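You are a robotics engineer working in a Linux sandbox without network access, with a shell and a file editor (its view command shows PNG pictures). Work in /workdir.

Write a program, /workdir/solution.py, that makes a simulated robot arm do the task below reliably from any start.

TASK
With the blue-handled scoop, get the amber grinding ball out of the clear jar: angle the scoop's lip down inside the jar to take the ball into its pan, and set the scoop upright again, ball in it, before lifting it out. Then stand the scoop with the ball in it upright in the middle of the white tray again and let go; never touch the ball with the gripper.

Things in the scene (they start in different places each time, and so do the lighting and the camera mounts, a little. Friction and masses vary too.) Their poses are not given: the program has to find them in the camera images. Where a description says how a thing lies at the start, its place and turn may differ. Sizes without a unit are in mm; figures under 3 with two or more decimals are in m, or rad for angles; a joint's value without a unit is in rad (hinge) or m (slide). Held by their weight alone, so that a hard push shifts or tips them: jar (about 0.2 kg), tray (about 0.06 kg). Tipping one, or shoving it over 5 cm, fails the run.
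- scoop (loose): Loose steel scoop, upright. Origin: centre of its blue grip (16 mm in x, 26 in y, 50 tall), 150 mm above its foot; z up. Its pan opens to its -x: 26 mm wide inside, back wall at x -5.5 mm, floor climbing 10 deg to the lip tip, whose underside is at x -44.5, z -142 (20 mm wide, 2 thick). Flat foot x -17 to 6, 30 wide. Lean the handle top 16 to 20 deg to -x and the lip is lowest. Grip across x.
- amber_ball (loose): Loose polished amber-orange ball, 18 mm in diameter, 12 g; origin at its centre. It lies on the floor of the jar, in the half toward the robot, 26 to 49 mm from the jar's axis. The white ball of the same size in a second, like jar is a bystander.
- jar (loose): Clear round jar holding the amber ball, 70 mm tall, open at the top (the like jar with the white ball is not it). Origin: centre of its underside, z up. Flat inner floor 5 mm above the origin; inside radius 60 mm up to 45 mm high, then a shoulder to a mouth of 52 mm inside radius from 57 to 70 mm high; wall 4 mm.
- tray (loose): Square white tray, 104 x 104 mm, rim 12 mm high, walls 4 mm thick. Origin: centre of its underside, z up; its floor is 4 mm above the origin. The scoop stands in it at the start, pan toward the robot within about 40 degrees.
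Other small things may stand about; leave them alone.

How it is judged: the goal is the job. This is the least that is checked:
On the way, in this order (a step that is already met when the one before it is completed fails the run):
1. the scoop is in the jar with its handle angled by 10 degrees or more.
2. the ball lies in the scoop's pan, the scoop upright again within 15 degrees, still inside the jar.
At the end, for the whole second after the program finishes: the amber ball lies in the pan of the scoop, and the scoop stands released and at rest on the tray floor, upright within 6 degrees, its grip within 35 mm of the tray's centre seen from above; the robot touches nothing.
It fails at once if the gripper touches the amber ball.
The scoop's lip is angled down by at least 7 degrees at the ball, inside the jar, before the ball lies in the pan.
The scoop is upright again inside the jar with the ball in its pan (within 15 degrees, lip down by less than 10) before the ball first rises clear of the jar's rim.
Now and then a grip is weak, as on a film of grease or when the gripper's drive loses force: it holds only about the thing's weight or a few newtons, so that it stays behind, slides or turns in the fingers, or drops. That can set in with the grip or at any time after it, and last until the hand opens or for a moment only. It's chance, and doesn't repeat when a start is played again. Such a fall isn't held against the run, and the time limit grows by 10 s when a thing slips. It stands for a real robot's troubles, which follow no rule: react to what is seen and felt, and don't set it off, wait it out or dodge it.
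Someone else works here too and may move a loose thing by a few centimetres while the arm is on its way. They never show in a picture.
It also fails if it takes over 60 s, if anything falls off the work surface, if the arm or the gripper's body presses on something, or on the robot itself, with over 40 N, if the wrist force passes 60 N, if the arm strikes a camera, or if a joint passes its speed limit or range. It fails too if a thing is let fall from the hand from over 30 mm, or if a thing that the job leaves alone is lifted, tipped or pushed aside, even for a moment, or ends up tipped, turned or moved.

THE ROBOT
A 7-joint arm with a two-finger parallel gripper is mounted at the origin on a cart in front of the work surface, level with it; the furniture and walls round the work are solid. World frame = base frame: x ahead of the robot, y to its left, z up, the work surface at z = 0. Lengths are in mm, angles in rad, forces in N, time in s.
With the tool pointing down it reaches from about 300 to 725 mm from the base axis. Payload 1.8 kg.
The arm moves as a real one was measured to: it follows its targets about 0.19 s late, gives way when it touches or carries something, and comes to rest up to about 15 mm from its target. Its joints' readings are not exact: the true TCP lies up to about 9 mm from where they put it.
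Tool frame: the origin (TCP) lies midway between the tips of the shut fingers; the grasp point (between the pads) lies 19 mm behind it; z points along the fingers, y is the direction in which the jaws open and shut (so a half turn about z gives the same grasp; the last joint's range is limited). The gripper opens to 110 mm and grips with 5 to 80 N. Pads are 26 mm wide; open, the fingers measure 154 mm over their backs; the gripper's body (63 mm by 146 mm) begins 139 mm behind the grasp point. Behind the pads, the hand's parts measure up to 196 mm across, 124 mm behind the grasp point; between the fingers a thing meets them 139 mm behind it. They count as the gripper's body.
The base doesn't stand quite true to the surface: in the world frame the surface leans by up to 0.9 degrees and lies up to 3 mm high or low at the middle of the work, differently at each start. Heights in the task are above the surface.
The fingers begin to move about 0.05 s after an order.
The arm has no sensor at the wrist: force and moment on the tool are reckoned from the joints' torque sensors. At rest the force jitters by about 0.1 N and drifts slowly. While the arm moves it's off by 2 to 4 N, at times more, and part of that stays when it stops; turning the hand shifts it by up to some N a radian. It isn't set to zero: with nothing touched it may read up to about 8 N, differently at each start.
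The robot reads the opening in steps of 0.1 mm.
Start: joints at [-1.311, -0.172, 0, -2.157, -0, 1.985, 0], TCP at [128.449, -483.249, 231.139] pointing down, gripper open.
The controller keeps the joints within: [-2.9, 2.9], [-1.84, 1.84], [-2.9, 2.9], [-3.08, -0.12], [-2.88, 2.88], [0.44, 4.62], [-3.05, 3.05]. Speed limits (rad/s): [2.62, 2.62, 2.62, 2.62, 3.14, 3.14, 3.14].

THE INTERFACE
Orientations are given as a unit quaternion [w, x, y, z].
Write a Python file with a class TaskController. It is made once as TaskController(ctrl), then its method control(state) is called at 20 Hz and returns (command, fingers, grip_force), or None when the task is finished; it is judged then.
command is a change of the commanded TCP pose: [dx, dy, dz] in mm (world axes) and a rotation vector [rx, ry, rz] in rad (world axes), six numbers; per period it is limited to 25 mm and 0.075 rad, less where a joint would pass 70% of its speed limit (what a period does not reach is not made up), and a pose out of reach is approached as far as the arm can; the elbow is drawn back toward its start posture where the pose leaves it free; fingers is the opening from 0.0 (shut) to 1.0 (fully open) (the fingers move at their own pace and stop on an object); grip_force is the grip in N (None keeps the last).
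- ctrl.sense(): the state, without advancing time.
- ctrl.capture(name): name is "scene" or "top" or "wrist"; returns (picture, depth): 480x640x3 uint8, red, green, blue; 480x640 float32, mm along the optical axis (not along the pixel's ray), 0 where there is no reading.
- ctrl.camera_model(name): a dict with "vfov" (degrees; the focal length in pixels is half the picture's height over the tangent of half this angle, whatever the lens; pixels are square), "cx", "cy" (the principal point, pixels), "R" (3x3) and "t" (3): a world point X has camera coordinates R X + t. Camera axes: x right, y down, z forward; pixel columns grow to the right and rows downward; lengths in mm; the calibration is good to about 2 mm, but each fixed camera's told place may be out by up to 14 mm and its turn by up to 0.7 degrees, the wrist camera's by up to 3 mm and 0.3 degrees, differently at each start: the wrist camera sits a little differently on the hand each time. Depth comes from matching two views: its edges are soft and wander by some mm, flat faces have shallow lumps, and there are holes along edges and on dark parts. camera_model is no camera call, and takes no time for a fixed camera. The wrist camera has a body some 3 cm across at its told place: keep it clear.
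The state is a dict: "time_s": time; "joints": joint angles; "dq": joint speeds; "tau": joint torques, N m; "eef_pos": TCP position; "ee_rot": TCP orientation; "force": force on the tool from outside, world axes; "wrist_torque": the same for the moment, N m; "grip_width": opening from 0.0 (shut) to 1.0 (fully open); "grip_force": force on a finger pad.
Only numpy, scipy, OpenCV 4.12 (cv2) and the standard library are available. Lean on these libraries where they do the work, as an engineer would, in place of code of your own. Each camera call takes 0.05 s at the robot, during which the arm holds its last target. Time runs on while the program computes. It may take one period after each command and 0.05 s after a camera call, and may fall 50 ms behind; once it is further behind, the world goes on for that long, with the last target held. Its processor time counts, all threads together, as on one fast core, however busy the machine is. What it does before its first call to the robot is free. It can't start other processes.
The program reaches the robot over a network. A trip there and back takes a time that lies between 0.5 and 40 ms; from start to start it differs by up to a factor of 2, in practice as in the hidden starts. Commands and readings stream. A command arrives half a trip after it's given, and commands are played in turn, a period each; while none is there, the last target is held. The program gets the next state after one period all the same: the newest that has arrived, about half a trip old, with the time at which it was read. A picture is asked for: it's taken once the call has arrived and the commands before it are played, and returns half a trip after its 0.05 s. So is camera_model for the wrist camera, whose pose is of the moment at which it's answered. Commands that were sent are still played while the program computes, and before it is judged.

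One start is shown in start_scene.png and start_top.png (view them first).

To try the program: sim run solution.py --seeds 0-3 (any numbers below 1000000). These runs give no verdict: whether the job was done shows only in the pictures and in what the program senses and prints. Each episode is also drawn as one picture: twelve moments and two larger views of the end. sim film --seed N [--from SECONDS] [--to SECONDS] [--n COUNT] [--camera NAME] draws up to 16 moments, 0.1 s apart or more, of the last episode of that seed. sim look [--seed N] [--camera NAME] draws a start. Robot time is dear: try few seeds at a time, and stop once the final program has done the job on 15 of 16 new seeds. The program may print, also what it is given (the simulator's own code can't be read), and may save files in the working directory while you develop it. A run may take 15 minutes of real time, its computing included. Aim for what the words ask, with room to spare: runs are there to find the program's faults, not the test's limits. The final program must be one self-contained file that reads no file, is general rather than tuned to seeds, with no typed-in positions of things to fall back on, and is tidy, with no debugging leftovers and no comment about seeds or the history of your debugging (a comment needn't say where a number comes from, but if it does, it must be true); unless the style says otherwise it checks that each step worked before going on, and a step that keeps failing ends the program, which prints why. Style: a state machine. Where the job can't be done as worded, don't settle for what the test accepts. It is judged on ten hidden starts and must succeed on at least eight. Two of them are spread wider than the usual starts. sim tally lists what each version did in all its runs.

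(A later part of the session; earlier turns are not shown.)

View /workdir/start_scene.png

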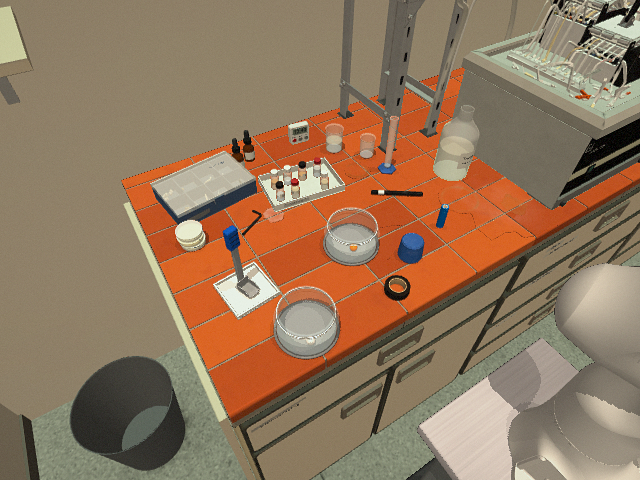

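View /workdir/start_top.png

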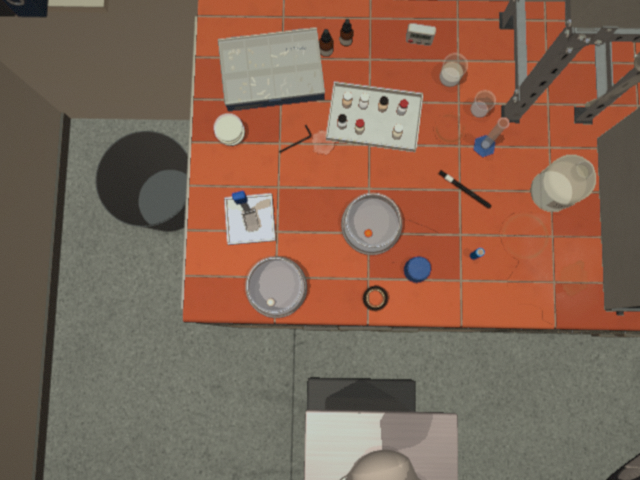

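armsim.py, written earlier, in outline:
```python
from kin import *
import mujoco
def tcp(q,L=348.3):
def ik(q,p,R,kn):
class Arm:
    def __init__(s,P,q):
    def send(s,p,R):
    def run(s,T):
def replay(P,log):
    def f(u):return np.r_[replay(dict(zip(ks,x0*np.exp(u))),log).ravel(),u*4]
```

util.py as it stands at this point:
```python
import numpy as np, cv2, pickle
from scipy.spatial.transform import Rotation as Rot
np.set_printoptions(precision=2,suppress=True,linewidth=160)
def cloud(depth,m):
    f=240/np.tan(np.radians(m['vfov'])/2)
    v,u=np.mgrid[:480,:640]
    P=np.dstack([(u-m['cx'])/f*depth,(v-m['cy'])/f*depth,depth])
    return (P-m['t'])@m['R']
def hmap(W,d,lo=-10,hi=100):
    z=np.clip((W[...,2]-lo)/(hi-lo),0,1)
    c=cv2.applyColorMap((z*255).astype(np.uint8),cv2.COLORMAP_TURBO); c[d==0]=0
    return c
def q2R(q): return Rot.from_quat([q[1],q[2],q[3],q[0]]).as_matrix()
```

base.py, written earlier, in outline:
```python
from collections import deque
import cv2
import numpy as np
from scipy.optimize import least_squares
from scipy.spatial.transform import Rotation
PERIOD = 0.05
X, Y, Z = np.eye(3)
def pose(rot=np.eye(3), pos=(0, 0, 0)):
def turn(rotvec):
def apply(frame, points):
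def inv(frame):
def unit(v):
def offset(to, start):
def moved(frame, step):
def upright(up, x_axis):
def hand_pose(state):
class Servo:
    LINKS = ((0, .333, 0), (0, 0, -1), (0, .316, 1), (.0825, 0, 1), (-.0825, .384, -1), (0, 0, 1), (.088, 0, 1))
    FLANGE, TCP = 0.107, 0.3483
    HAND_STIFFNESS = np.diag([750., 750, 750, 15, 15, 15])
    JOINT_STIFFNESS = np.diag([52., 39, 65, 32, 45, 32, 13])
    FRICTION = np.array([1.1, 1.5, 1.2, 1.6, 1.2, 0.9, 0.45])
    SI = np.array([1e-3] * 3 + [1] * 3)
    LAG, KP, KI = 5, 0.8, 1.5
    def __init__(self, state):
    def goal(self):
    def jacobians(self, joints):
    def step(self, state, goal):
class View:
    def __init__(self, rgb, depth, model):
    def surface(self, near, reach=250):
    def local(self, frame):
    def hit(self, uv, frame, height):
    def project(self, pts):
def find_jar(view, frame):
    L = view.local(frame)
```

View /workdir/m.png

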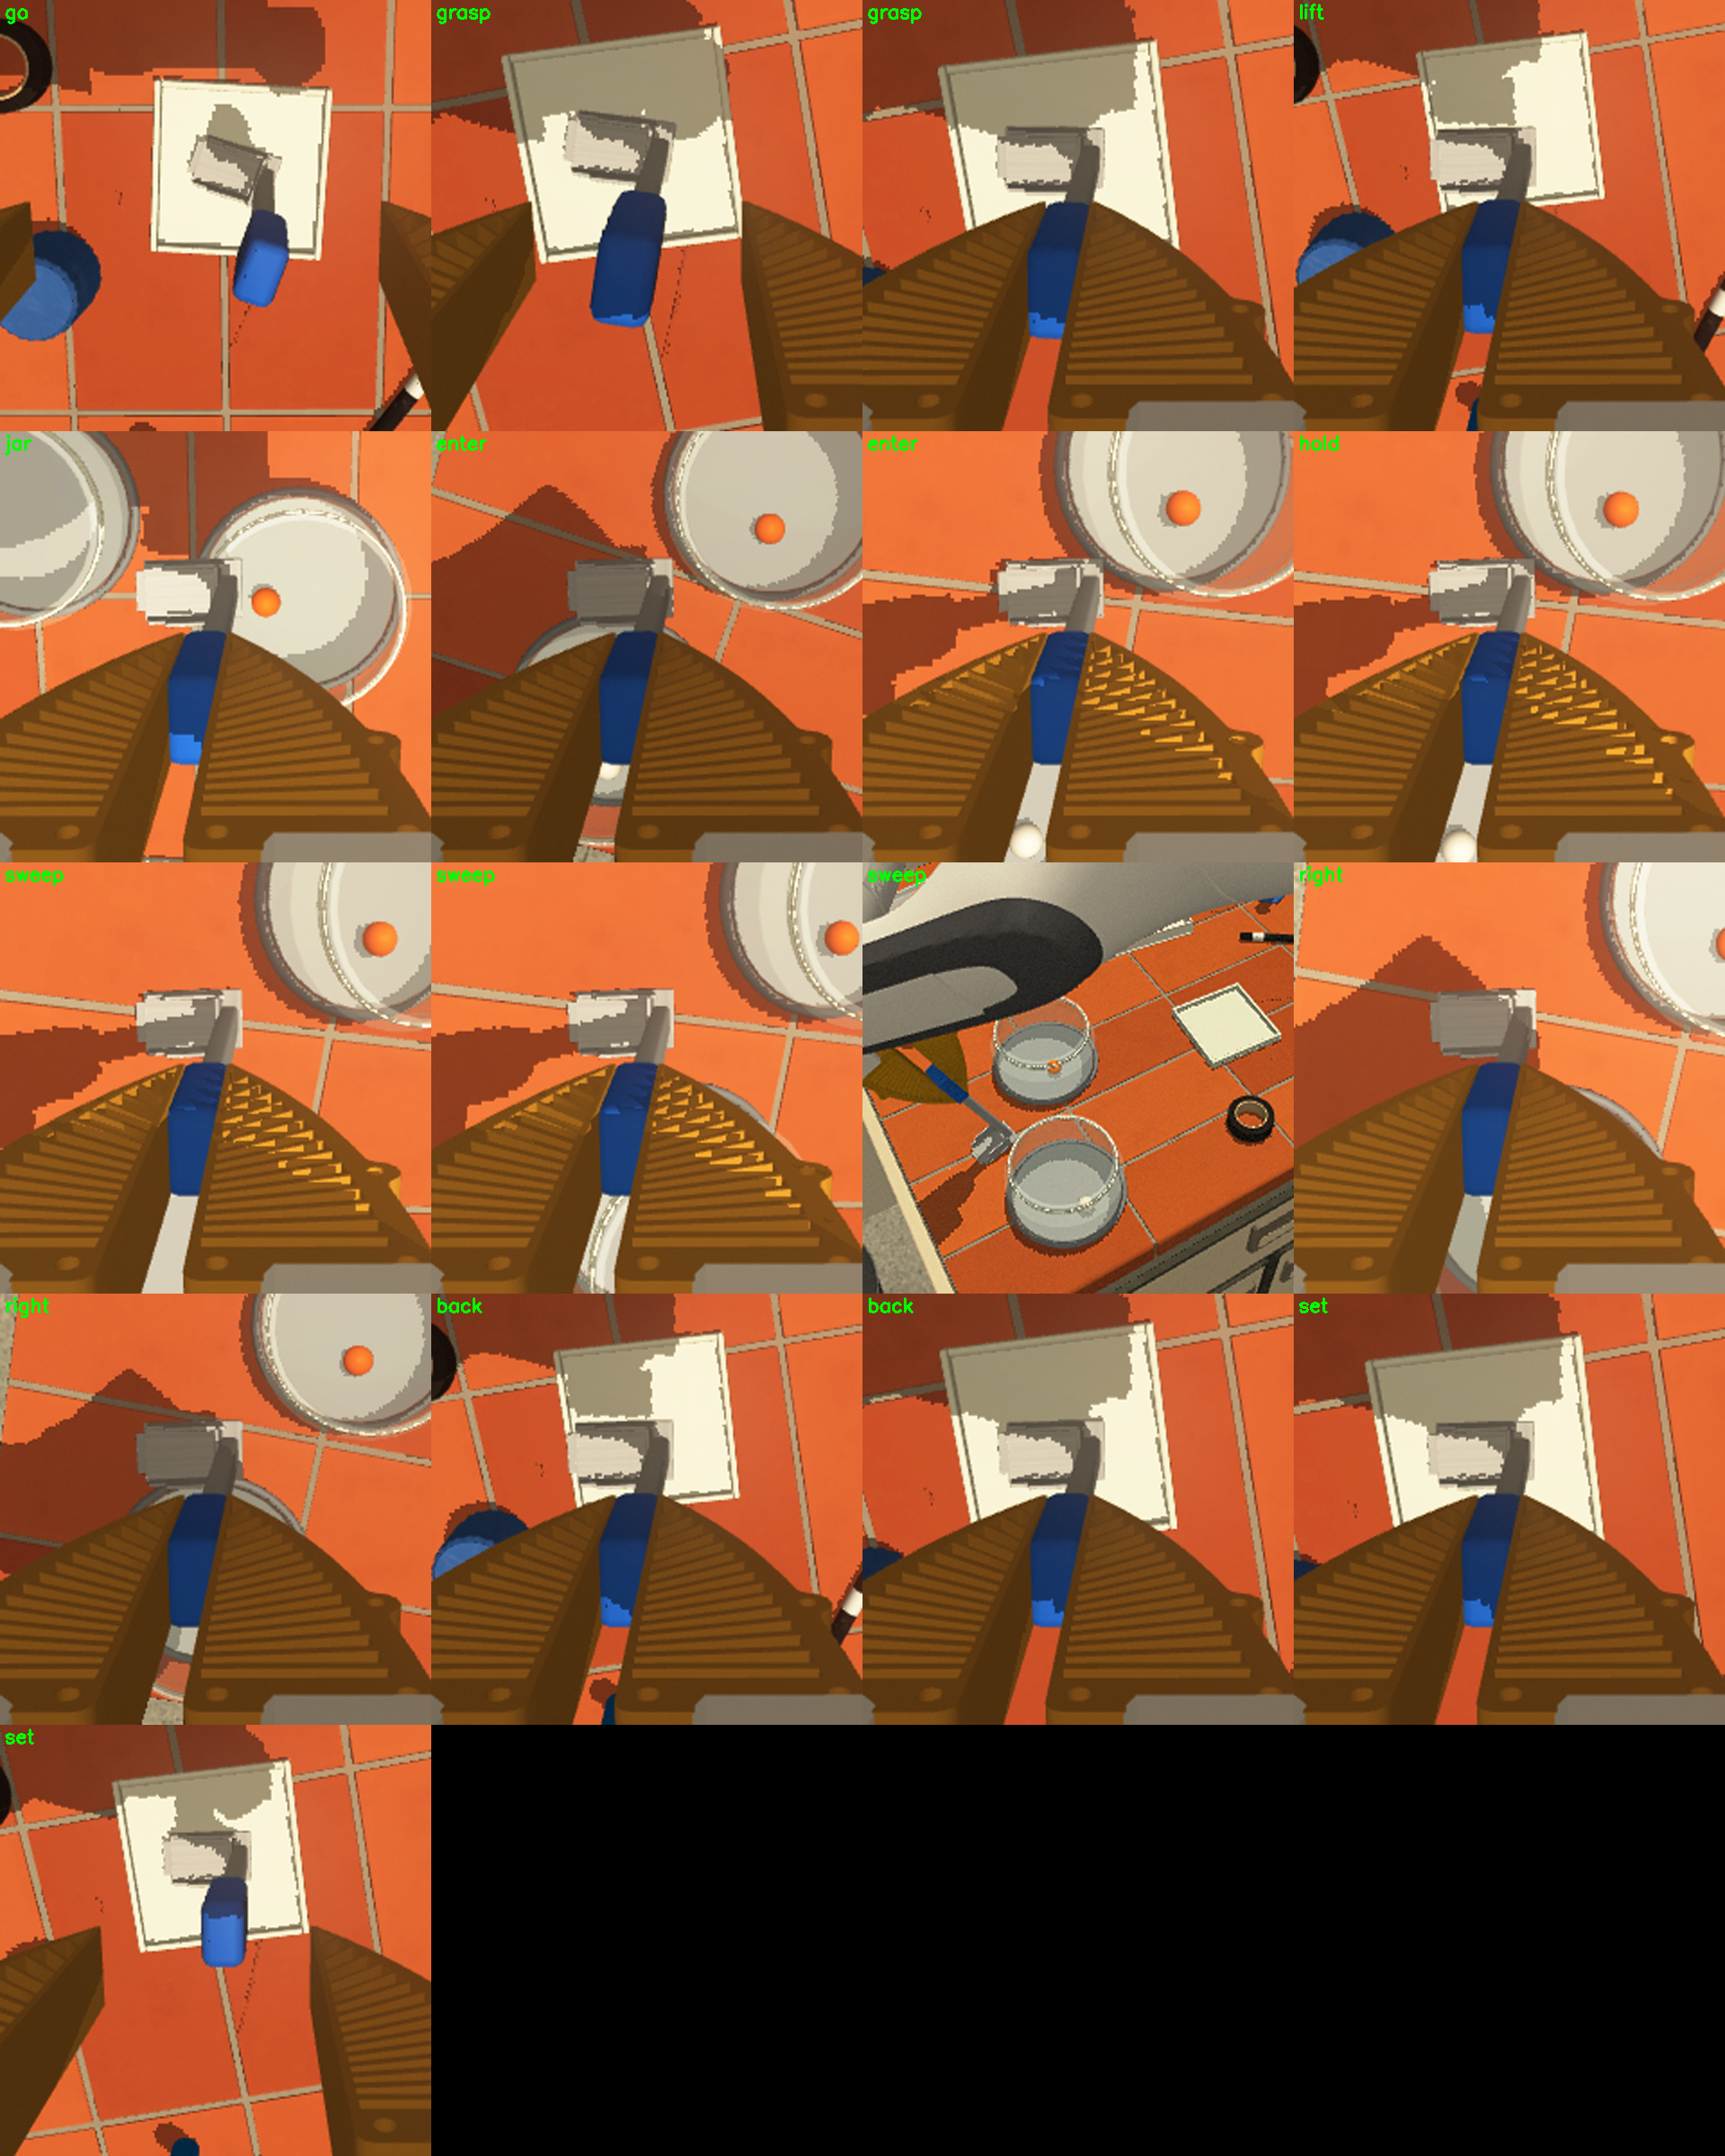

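```bash
cd /workdir; export OMP_NUM_THREADS=1 OPENBLAS_NUM_THREADS=1; cat > fit2.py <<'E'
from armsim import *
import armsim
from scipy.optimize import least_squares
from multiprocessing import Pool
l1,_=pickle.load(open('d/p1.pkl','rb'));l2,_=pickle.load(open('d/p2.pkl','rb'))
l2=[l[:4] for l in l2 if l[0]['time_s']<18]
l1=[l for l in l1 if l[0]['time_s']<24]
def rep(P,log):
    a=Arm(P,log[0][0]['joints']);out=[];b=np.array([0,P['b1'],0,P['b3'],0,P['b5'],0]);a.ext=lambda d:b
    M.dof_armature[4:]=P['arm2'];M.dof_damping[:4]=P['v0'];M.dof_damping[0]=P['v1']
    for st,p,R,tag in log:
        a.run(st['time_s']);pp,RR,_=tcp(a.d.qpos)
        out.append(np.r_[pp-st['eef_pos'],200*Rot.from_matrix(RR@q2R(st['ee_rot']).T).as_rotvec(),10*(a.d.qpos[2]-st['joints'][2]),100*(a.d.qvel-st['dq'])[[0,1,3]]*.5])
        a.send(p,R)
    return np.array(out)
P=pickle.load(open('d/P.pkl','rb'))
for k in ('kx','kr','dx','dr','kq','dq','arm','f0','f1','f2','f3','f4','f5','f6'):P[k]*=2
P.update(arm2=.15,v0=.5,v1=.5,delay=.045)
ks=list(P);x0=np.array([P[k] for k in ks])
def mk(u):
    Q=dict(zip(ks,x0*np.exp(u[:-3])));Q.update(b1=u[-3],b3=u[-2],b5=u[-1]);return Q
def f(u):return np.r_[rep(mk(u),l1).ravel(),rep(mk(u),l2).ravel(),u*3]
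if __name__=='__main__':
    pool=Pool(4)
    def jac(u):
        r=pool.map(f,[u]+[u+.04*e for e in np.eye(len(u))]);return ((np.array(r[1:])-r[0])/.04).T
    r=least_squares(f,np.zeros(len(ks)+3),jac,loss='soft_l1',max_nfev=18)
    P=mk(r.x);print({k:round(float(v),3) for k,v in P.items()})
    for l in (l1,l2):print(np.sqrt((rep(P,l)**2).mean(0)))
    pickle.dump(P,open('d/P2.pkl','wb'))
E
time python3 fit2.py
python3 -c "
from util import *
from base import *
log,pics=pickle.load(open('d/p2.pkl','rb'))
for st,*_ in log:
    if 9.3<st['time_s']<10 or 7<st['time_s']<7.4: print('%.2f %.2f %.1f'%(st['time_s'],st['grip_width']*110,st['grip_force']))
for n,a,m,st,tag in pics[1:]:
    if n!='wrist':continue
    v=View(*a,m);H=hand_pose(st);F=v.surface(H[:3,3]);L=v.local(H)
    k=v.blue&v.valid&(v.depth<260);b=L[k];vv,uu=np.nonzero(v.blue&(np.arange(640)>270)&(np.arange(640)<310)&(np.arange(480)>240)[:,None])
    pan=L[v.valid&(abs(L[...,0])<7)&(L[...,1]<-15)&(L[...,1]>-35)&(L[...,2]>100)&(L[...,2]<135)]
    print(tag,'%.1f'%st['time_s'],F[:3,3],np.degrees(F[:2,2]),'hand h %.1f'%(inv(F)@H)[2,3],np.percentile(b,[5,50,95],axis=0).T.ravel() if len(b) else '',vv.min(),vv.max(),pan.mean(0) if len(pan) else '')
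"
```

```text
{'kx': 312.787, 'kr': 9.887, 'dx': 34.695, 'dr': 1.639, 'kq': 0.751, 'dq': 0.896, 'arm': 0.172, 'kn': 0.053, 'delay': 0.076, 'f0': 0.656, 'f1': 0.778, 'f2': 0.61, 'f3': 0.664, 'f4': 0.814, 'f5': 0.572, 'f6': 0.266, 'arm2': 0.082, 'v0': 0.288, 'v1': 0.573, 'b1': 0.619, 'b3': 0.043, 'b5': 0.071}
[0.42 1.18 0.33 0.61 0.15 0.46 0.1  0.31 0.19 0.15]
[0.79 1.07 1.81 0.61 0.49 0.42 0.23 0.74 0.48 0.81]
7.05 51.87 0.0
7.10 33.85 0.0
7.15 14.70 33.7
7.20 14.39 49.2
7.25 14.39 49.2
7.30 14.39 49.2
7.35 14.39 49.2
9.32 14.39 49.2
9.37 14.39 49.2
9.42 14.39 49.2
9.47 14.39 49.2
9.52 14.39 49.2
9.57 14.39 49.2
9.62 14.08 37.3
9.67 15.43 10.6
9.83 13.67 50.0
9.88 13.67 50.0
9.93 13.67 50.0
9.98 13.67 50.0
go 4.6 [545.25   9.62   4.53] [0.03 1.33] hand h 210.5 [   8.63    8.63    8.63    2.73    2.73    2.73 -144.3  -144.3  -144.3 ] 278 318 
grasp 6.9 [561.02 -21.01   4.61] [0.03 1.22] hand h 132.5 [ -7.49   7.87  14.86  -8.34  -0.92   5.87 -47.31 -45.53  -8.85] 256 439 [ -0.48 -25.53 121.51]
grasp 8.0 [560.95 -12.4    4.84] [-0.01  1.19] hand h 132.1 [ -9.73   7.19  11.35  -8.09  -2.62   3.3  -48.04 -46.17  -9.21] 263 440 [  0.05 -25.05 121.76]
lift 9.8 [559.41 -12.07   4.64] [0.04 1.36] hand h 230.3 [-10.38   7.07  10.96  -7.84  -2.79   2.95 -44.1  -42.17  -4.74] 261 415 [  0.02 -25.18 125.57]
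jar 12.4 [567.37 250.35   4.95] [-0.48  0.95] hand h 226.5 [-10.11   7.09  11.02  -7.81  -2.79   2.9  -44.07 -42.14  -3.97] 261 335 [ -0.06 -25.13 125.69]
enter 13.7 [540.94 282.88   5.73] [-0.46  0.82] hand h 217.6 [-10.01   6.88  11.03  -7.85  -2.77   2.83 -44.17 -42.15  -4.21] 261 334 [  0.06 -25.13 125.65]
enter 16.7 [541.15 305.34   5.94] [-0.7   0.43] hand h 140.5 [ -9.96   6.88  10.98  -7.8   -2.72   2.89 -44.19 -42.26  -4.93] 262 334 [  0.04 -25.22 125.57]
hold 19.4 [540.73 306.19   5.67] [-0.67  0.36] hand h 132.7 [-10.08   6.9   10.95  -7.84  -2.79   2.88 -44.08 -42.18  -5.33] 262 334 [  0.04 -25.17 125.6 ]
sweep 21.5 [535.43 335.04   5.68] [-0.71  0.36] hand h 132.5 [-10.06   6.86  10.8   -7.84  -2.77   2.87 -44.24 -42.29  -4.78] 262 334 [ -0.05 -25.21 125.38]
sweep 23.6 [532.07 352.86   5.73] [-0.73  0.32] hand h 132.5 [-10.05   6.84  10.95  -7.79  -2.79   2.87 -44.27 -42.23  -4.83] 262 335 [  0.05 -25.18 125.58]
right 26.8 [537.54 312.54   5.23] [-0.41  0.58] hand h 136.9 [ -9.88   7.1   11.01  -7.85  -2.77   2.97 -44.19 -42.23  -4.87] 262 335 [  0.01 -25.13 125.39]
right 29.5 [543.16 283.41   4.44] [-0.37  0.8 ] hand h 227.0 [-10.08   6.98  11.    -7.87  -2.79   2.93 -44.18 -42.26  -4.54] 262 334 [ -0.1  -25.14 125.57]
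back 32.5 [560.57  -9.52   5.05] [-0.    1.35] hand h 232.1 [-10.19   6.9   10.97  -7.9   -2.8    2.97 -44.31 -42.33  -5.21] 261 417 [  0.02 -25.22 125.62]
back 34.2 [561.78 -14.14   5.54] [-0.09  1.17] hand h 141.5 [-10.23   7.07  11.02  -7.92  -2.78   2.91 -44.15 -42.16  -4.34] 261 438 [  0.08 -25.16 125.51]
set 36.1 [562.9  -12.03   4.63] [0.02 1.19] hand h 136.0 [ -9.74   7.05  11.11  -7.85  -2.79   2.91 -44.31 -42.37  -5.22] 262 335 [  0.02 -25.32 125.41]
set 38.4 [560.88 -12.76   4.91] [-0.   1.3] hand h 212.0  242 427 

real	2m16.777s
user	7m7.907s
sys	0m0.246s
```

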